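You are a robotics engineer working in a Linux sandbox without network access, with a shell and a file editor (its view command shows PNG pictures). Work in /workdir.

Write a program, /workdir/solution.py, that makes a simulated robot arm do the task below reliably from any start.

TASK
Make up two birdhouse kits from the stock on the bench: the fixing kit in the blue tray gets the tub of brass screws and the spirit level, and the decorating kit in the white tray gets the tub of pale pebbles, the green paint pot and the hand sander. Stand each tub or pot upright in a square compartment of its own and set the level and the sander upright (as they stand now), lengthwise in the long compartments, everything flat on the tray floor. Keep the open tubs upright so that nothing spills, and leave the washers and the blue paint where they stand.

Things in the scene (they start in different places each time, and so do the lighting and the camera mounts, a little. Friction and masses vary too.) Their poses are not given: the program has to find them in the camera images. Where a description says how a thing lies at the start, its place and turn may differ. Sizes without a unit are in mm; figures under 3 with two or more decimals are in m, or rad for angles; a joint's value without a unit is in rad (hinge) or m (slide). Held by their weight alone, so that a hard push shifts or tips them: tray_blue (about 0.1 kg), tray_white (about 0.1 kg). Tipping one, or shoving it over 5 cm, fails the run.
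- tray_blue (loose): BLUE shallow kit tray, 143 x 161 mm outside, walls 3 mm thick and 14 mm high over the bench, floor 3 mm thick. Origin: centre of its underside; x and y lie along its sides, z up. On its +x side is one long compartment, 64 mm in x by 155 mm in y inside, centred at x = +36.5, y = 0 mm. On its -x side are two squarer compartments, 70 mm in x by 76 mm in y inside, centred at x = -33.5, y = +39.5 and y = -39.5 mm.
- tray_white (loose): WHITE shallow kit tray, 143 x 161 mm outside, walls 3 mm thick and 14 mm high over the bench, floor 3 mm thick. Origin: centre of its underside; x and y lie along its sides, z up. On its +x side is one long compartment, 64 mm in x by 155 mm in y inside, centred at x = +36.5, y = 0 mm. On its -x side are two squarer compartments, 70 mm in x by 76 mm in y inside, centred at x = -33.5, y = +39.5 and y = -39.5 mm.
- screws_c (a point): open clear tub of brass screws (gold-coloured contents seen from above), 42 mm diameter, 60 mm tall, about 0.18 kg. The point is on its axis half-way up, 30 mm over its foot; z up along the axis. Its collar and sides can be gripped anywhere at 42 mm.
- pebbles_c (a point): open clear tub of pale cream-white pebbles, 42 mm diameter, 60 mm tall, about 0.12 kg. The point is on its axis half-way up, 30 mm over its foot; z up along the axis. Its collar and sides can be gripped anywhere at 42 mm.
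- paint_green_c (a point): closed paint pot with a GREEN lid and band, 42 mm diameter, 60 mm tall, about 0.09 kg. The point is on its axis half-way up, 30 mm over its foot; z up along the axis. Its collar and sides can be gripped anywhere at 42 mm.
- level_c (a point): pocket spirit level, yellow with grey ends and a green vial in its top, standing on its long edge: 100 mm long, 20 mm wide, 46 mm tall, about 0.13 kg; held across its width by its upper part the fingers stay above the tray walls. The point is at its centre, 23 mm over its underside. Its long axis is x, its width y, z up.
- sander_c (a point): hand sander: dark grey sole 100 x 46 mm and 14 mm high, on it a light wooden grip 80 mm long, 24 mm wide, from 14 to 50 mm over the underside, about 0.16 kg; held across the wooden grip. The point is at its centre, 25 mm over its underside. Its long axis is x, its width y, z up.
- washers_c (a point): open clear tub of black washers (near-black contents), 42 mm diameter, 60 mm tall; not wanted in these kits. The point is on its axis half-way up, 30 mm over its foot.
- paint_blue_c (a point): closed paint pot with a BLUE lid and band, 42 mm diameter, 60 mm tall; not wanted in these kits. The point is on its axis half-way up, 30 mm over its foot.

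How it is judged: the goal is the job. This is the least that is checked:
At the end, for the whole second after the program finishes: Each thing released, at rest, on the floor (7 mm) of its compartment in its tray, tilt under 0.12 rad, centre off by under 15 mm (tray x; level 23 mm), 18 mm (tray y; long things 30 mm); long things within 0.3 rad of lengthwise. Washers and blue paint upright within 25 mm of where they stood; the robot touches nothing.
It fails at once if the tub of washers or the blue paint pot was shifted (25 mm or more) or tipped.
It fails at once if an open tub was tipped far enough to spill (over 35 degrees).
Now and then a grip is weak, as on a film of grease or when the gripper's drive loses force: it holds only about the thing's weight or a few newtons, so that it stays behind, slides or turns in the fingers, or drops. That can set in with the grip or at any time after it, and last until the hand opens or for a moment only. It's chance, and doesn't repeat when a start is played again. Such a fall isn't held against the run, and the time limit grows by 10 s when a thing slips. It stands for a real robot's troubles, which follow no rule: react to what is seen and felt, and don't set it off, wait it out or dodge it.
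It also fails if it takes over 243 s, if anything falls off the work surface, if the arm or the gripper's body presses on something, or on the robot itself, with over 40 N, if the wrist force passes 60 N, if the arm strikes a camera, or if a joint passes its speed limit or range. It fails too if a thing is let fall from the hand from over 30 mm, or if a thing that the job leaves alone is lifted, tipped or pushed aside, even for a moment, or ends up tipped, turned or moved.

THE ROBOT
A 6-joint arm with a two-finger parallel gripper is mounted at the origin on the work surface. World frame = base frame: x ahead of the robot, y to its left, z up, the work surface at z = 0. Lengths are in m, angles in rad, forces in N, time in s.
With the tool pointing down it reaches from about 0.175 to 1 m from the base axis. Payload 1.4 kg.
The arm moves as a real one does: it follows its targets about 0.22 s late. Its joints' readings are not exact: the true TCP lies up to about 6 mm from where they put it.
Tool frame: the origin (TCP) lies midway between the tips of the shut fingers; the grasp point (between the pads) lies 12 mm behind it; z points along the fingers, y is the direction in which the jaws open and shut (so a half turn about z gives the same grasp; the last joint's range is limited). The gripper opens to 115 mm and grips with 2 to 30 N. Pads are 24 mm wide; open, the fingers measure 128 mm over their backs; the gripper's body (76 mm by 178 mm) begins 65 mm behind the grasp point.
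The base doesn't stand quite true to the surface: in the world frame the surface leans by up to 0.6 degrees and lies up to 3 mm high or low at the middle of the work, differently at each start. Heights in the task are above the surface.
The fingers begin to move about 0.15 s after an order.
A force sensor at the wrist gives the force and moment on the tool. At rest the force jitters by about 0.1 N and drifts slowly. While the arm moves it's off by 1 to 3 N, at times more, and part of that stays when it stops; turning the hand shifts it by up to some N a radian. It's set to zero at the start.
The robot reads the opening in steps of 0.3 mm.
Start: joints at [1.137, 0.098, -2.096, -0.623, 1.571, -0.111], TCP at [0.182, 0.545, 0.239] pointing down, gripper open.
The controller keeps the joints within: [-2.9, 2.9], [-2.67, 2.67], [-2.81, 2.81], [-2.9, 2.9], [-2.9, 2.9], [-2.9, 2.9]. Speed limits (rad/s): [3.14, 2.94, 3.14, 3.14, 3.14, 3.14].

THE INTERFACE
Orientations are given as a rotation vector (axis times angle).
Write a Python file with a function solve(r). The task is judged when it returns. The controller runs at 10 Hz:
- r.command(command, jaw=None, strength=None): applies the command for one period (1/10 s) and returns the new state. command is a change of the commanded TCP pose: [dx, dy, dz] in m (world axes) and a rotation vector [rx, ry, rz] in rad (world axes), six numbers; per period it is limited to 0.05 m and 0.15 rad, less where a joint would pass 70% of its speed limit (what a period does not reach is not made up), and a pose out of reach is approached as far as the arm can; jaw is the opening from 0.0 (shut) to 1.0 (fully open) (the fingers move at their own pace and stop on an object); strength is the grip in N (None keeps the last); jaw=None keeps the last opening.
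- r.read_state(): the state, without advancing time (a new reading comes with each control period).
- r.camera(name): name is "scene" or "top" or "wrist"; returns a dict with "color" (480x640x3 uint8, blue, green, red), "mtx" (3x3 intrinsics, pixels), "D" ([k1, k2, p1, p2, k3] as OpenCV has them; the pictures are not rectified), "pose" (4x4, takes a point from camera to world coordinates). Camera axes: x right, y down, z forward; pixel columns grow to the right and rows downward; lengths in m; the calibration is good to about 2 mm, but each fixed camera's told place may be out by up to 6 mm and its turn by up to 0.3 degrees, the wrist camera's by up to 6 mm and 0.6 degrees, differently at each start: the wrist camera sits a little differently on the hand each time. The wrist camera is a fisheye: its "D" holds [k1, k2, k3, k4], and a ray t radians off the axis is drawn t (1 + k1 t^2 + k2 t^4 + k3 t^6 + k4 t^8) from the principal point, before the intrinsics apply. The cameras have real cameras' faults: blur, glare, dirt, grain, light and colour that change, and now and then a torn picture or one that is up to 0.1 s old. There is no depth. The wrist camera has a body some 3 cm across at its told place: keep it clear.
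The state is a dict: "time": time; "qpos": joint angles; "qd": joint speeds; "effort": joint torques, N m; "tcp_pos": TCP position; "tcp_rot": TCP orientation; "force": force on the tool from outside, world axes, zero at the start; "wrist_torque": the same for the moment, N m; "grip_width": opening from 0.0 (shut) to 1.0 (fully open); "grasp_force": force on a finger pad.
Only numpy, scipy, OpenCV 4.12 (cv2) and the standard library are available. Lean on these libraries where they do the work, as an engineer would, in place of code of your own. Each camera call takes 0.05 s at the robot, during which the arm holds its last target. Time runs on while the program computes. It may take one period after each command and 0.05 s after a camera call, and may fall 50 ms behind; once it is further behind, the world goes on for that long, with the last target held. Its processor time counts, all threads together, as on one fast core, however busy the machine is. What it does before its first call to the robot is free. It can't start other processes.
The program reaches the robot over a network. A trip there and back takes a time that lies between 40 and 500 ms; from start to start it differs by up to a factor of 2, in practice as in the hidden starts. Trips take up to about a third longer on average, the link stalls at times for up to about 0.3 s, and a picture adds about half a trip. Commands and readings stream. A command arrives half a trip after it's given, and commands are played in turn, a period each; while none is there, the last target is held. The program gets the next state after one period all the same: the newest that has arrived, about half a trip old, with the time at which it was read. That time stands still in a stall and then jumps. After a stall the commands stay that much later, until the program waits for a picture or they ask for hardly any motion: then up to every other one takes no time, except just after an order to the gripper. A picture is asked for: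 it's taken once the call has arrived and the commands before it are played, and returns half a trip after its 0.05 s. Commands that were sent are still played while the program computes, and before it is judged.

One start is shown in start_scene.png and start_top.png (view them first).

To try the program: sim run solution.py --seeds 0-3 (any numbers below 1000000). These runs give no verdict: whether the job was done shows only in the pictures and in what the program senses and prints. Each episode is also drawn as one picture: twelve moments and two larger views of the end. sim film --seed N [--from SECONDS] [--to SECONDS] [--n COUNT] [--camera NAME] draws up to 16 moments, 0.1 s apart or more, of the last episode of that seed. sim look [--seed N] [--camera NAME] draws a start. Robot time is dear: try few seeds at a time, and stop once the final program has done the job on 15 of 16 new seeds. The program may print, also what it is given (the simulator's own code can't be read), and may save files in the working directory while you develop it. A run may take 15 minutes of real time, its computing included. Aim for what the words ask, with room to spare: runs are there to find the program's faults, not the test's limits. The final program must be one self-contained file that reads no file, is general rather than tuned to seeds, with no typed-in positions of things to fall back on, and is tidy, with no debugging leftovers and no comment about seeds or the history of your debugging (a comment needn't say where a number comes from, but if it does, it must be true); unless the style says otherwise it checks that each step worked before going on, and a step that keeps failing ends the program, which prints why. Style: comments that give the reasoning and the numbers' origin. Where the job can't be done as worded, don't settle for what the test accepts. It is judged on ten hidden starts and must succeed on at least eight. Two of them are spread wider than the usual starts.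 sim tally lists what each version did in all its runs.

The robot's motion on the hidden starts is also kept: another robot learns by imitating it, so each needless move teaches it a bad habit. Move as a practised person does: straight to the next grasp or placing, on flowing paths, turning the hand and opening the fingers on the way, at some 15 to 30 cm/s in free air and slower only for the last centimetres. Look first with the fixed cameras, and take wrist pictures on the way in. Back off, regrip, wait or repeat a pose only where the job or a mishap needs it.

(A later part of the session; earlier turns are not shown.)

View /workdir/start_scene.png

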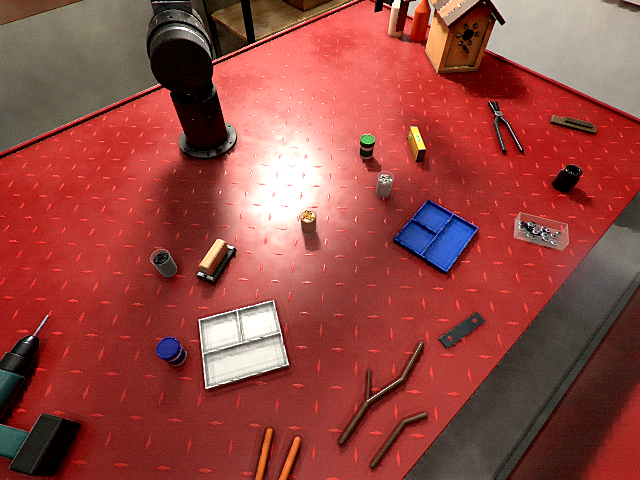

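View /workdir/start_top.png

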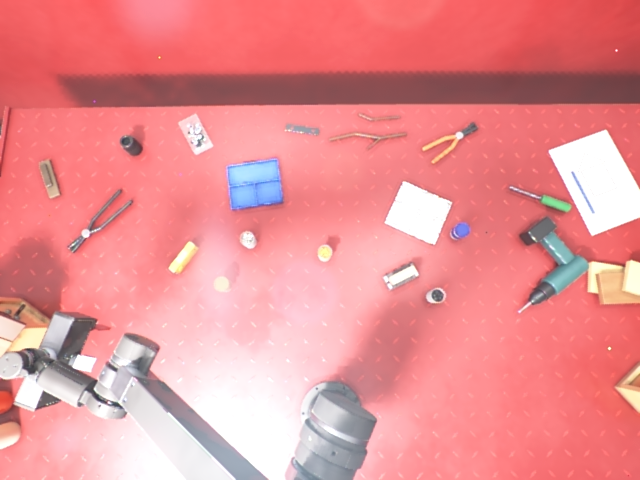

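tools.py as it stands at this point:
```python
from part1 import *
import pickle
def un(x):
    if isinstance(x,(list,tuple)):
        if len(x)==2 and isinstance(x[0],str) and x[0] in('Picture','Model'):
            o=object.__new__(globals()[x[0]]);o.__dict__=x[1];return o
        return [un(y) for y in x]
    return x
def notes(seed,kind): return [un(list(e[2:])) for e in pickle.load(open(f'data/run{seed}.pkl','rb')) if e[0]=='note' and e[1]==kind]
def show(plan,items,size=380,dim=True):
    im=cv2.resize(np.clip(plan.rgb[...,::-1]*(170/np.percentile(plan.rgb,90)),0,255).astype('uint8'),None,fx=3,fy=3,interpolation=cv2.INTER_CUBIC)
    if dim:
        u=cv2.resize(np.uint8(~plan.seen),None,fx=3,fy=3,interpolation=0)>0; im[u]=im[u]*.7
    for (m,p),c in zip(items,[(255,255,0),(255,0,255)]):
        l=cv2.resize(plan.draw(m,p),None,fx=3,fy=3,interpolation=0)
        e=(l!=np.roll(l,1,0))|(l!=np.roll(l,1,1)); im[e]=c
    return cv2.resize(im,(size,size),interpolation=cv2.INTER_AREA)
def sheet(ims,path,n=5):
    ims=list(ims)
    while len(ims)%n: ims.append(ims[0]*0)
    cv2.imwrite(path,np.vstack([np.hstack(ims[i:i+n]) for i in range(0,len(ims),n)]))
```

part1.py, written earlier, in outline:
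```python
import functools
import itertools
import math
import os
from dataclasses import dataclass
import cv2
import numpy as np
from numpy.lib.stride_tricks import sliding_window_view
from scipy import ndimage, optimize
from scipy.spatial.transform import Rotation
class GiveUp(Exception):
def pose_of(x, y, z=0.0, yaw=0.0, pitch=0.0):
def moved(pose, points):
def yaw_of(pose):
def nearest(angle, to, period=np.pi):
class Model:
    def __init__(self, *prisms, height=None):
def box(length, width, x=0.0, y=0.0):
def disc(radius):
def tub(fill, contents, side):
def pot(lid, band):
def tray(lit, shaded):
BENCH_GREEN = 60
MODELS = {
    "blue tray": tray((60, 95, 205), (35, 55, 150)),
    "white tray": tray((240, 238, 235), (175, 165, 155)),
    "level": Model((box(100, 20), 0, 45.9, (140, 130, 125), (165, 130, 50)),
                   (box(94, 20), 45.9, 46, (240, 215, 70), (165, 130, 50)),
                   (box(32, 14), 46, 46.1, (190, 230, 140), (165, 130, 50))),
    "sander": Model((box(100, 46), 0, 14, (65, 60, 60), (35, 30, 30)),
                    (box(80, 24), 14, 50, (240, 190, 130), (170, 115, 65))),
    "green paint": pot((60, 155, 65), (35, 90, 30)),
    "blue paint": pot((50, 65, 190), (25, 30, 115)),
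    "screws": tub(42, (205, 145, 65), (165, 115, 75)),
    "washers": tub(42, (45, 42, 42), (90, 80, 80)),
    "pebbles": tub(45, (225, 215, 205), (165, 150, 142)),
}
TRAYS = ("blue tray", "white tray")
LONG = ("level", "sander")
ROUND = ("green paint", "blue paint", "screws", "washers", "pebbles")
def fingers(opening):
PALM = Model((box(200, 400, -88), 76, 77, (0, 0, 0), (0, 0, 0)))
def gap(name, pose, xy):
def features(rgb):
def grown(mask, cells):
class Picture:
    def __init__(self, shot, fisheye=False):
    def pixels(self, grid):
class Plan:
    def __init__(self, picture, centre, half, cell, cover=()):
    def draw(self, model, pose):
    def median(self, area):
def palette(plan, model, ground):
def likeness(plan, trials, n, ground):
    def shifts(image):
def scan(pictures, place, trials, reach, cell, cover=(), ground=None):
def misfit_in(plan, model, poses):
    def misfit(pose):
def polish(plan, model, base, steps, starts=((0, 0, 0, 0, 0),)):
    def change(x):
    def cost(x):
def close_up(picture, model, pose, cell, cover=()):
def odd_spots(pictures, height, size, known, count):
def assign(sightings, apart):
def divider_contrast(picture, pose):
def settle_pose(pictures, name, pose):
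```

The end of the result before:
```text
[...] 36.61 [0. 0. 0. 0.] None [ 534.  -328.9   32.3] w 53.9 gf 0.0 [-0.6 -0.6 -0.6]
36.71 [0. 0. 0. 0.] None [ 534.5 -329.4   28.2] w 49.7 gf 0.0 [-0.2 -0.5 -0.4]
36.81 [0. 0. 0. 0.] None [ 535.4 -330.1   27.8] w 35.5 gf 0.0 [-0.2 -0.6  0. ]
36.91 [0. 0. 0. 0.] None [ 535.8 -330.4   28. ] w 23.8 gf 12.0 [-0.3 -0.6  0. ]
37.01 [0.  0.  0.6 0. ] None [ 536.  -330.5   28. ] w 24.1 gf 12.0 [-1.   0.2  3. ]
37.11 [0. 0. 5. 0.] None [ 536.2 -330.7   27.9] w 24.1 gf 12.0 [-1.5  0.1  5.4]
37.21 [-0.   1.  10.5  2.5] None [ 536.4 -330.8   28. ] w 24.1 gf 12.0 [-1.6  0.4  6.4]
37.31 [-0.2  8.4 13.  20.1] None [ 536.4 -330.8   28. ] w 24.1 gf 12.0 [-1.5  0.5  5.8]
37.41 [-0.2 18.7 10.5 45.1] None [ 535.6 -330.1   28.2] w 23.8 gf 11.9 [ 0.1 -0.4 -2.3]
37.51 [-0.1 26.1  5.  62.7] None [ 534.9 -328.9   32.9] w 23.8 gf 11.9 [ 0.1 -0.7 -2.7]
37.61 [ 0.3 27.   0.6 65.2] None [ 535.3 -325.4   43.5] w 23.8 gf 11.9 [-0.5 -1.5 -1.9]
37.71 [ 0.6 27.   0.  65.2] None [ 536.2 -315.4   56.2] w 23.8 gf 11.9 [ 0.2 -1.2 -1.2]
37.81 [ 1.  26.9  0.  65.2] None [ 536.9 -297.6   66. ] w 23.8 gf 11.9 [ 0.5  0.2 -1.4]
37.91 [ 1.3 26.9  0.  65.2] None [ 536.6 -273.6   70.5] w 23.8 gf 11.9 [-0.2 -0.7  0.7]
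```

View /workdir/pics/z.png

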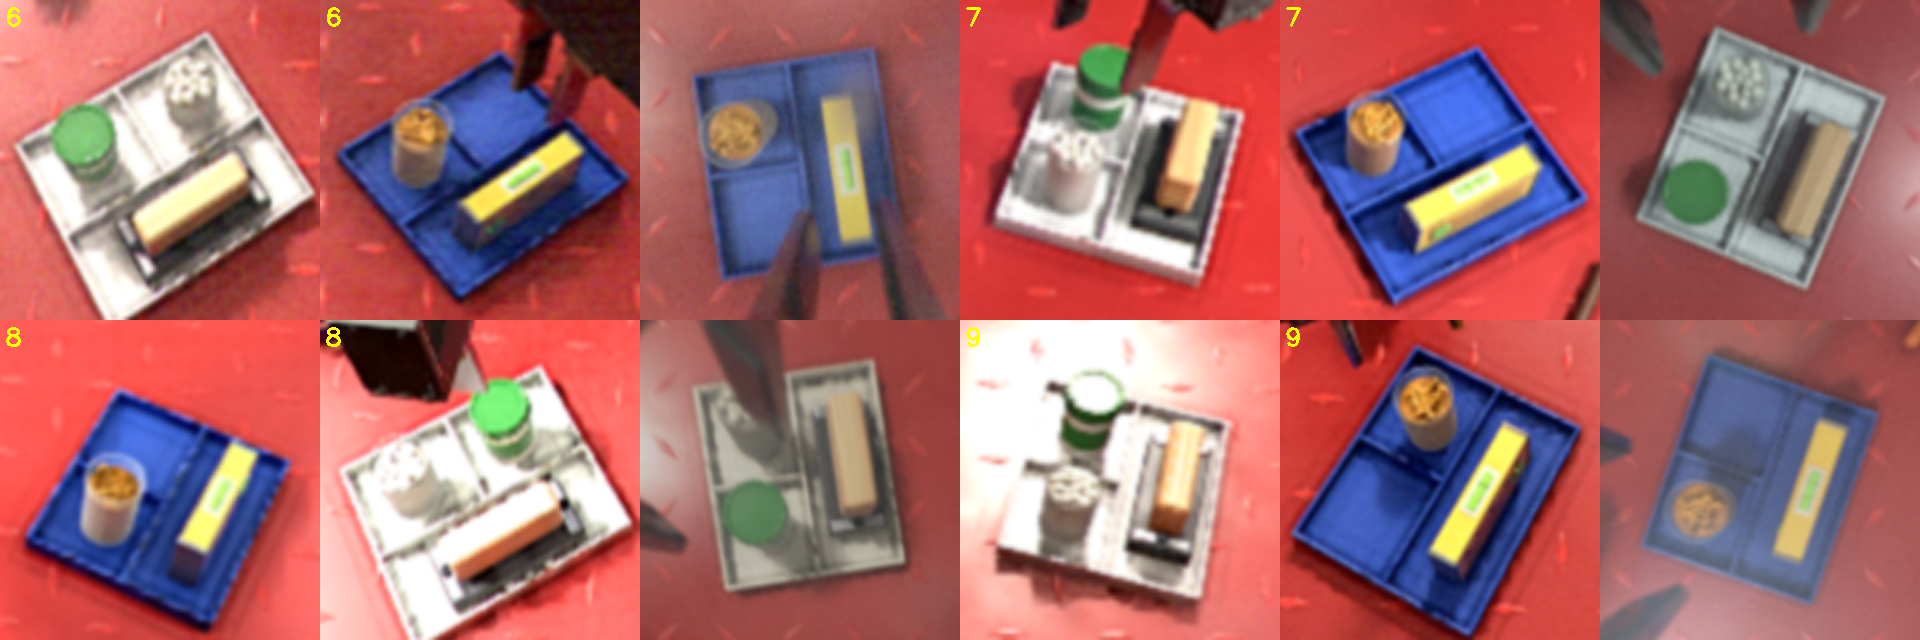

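```bash
cd /workdir; cat > t9.py <<'E'
from tools import *
import part1
np.set_printoptions(precision=2,suppress=True,linewidth=170)
for s in (6,7,8,9):
    L=[e for e in pickle.load(open(f'data/run{s}.pkl','rb')) if e[0]=='cam']
    st=[Picture(e[2]) for e in L if e[1]!='wrist'][:2]
    for name,sc,views,slot,tray in notes(s,'audit'):
        g=(MODELS['blue tray' if name in('level','screws') else 'white tray'],tray)
        f=lambda p,c:scan([p],slot[:3,3],[(name,yaw_of(slot))],.016,.002,c,g)[name][0]
        print(s,name.ljust(12),np.array(sc),'empty',np.array([f(p,[]) for p in st]))
    for name,score,pose,known,pic,cover in notes(s,'sight'):
        if name in ROUND:
            r=scan([pic],pose[:3,3],[(n,0) for n in ROUND],.006,.002,cover)
            print('     id',name,'%.2f'%r[name][0],'other %.2f'%max(v[0] for k,v in r.items() if k!=name))
E
python3 t9.py
```

```text
6 pebbles      [ 0.3   0.31 -0.02] empty [-0.17 -0.03]
6 sander       [0.45 0.6  0.33] empty [-0.02 -0.08]
6 screws       [0.81 0.78 0.09] empty [-0.12 -0.18]
6 green paint  [0.6  0.61 0.59] empty [-0.14 -0.09]
6 level        [0.81 0.73 0.38] empty [-0.12 -0.17]
     id pebbles 0.79 other 0.55
     id screws 0.69 other 0.38
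     id green paint 0.76 other 0.60
7 green paint  [ 0.76  0.48 -0.07] empty [-0.23 -0.13]
7 level        [0.   0.81 0.56] empty [-0.31  0.08]
7 screws       [0.   0.82 0.79] empty [-0.28 -0.07]
7 sander       [0.6  0.53 0.05] empty [-0.08 -0.03]
7 pebbles      [0.13 0.35 0.05] empty [-0.01 -0.05]
     id green paint 0.72 other 0.53
     id screws 0.72 other 0.48
     id pebbles 0.76 other 0.71
8 level        [0.48 0.66 0.71] empty [-0.2  -0.18]
8 pebbles      [0.3  0.27 0.13] empty [-0.16 -0.04]
8 sander       [0.46 0.44 0.01] empty [ 0.03 -0.1 ]
8 screws       [0.78 0.85 0.81] empty [-0.12 -0.19]
8 green paint  [ 0.62  0.6  -0.06] empty [-0.11 -0.08]
     id pebbles 0.79 other 0.60
     id screws 0.73 other 0.39
     id green paint 0.71 other 0.62
9 sander       [0.17 0.57 0.27] empty [-0.16 -0.1 ]
9 green paint  [0.27 0.27 0.51] empty [-0.25 -0.05]
9 level        [0.83 0.78 0.06] empty [-0.09  0.07]
9 pebbles      [ 0.26  0.52 -0.01] empty [-0.01 -0.03]
9 screws       [0.79 0.88 0.22] empty [-0.08  0.07]
     id green paint 0.61 other 0.56
     id pebbles 0.82 other 0.60
     id screws 0.60 other 0.34
```

```bash
cd /workdir; cat > t10.py <<'E'
from tools import *
import part1
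np.set_printoptions(precision=2,suppress=True,linewidth=170)
ims=[]
for s in (6,7,8,9):
    for name,sc,views,slot,tray in notes(s,'audit'):
      if name=='pebbles':
        for p,c in views[:2]:
            pl=Plan(p,slot[:3,3]+[0,0,.03],.12,.002,c)
            b=pl.feat[...,2]/.13
            e=np.sqrt(np.maximum(cv2.cornerMinEigenVal(b,5,3),0))
            print(s,np.percentile(e,[50,90,99]),e[55:66,55:66].mean())
            ims+=[show(pl,[],240),cv2.applyColorMap(cv2.resize(np.uint8(np.clip(e*2500,0,255)),(240,240)),2)]
sheet(ims,'pics/z.png',8)
E
python3 t10.py
```

View /workdir/pics/z.png

```text
6 [0.01 0.06 0.12] 0.05152024
6 [0.02 0.09 0.25] 0.09177094
7 [0.01 0.06 0.15] 0.08286996
7 [0.02 0.08 0.2 ] 0.037812736
8 [0.01 0.06 0.14] 0.06571335
8 [0.02 0.12 0.3 ] 0.046463627
9 [0.01 0.03 0.06] 0.023535494
9 [0.01 0.1  0.26] 0.079017006
```

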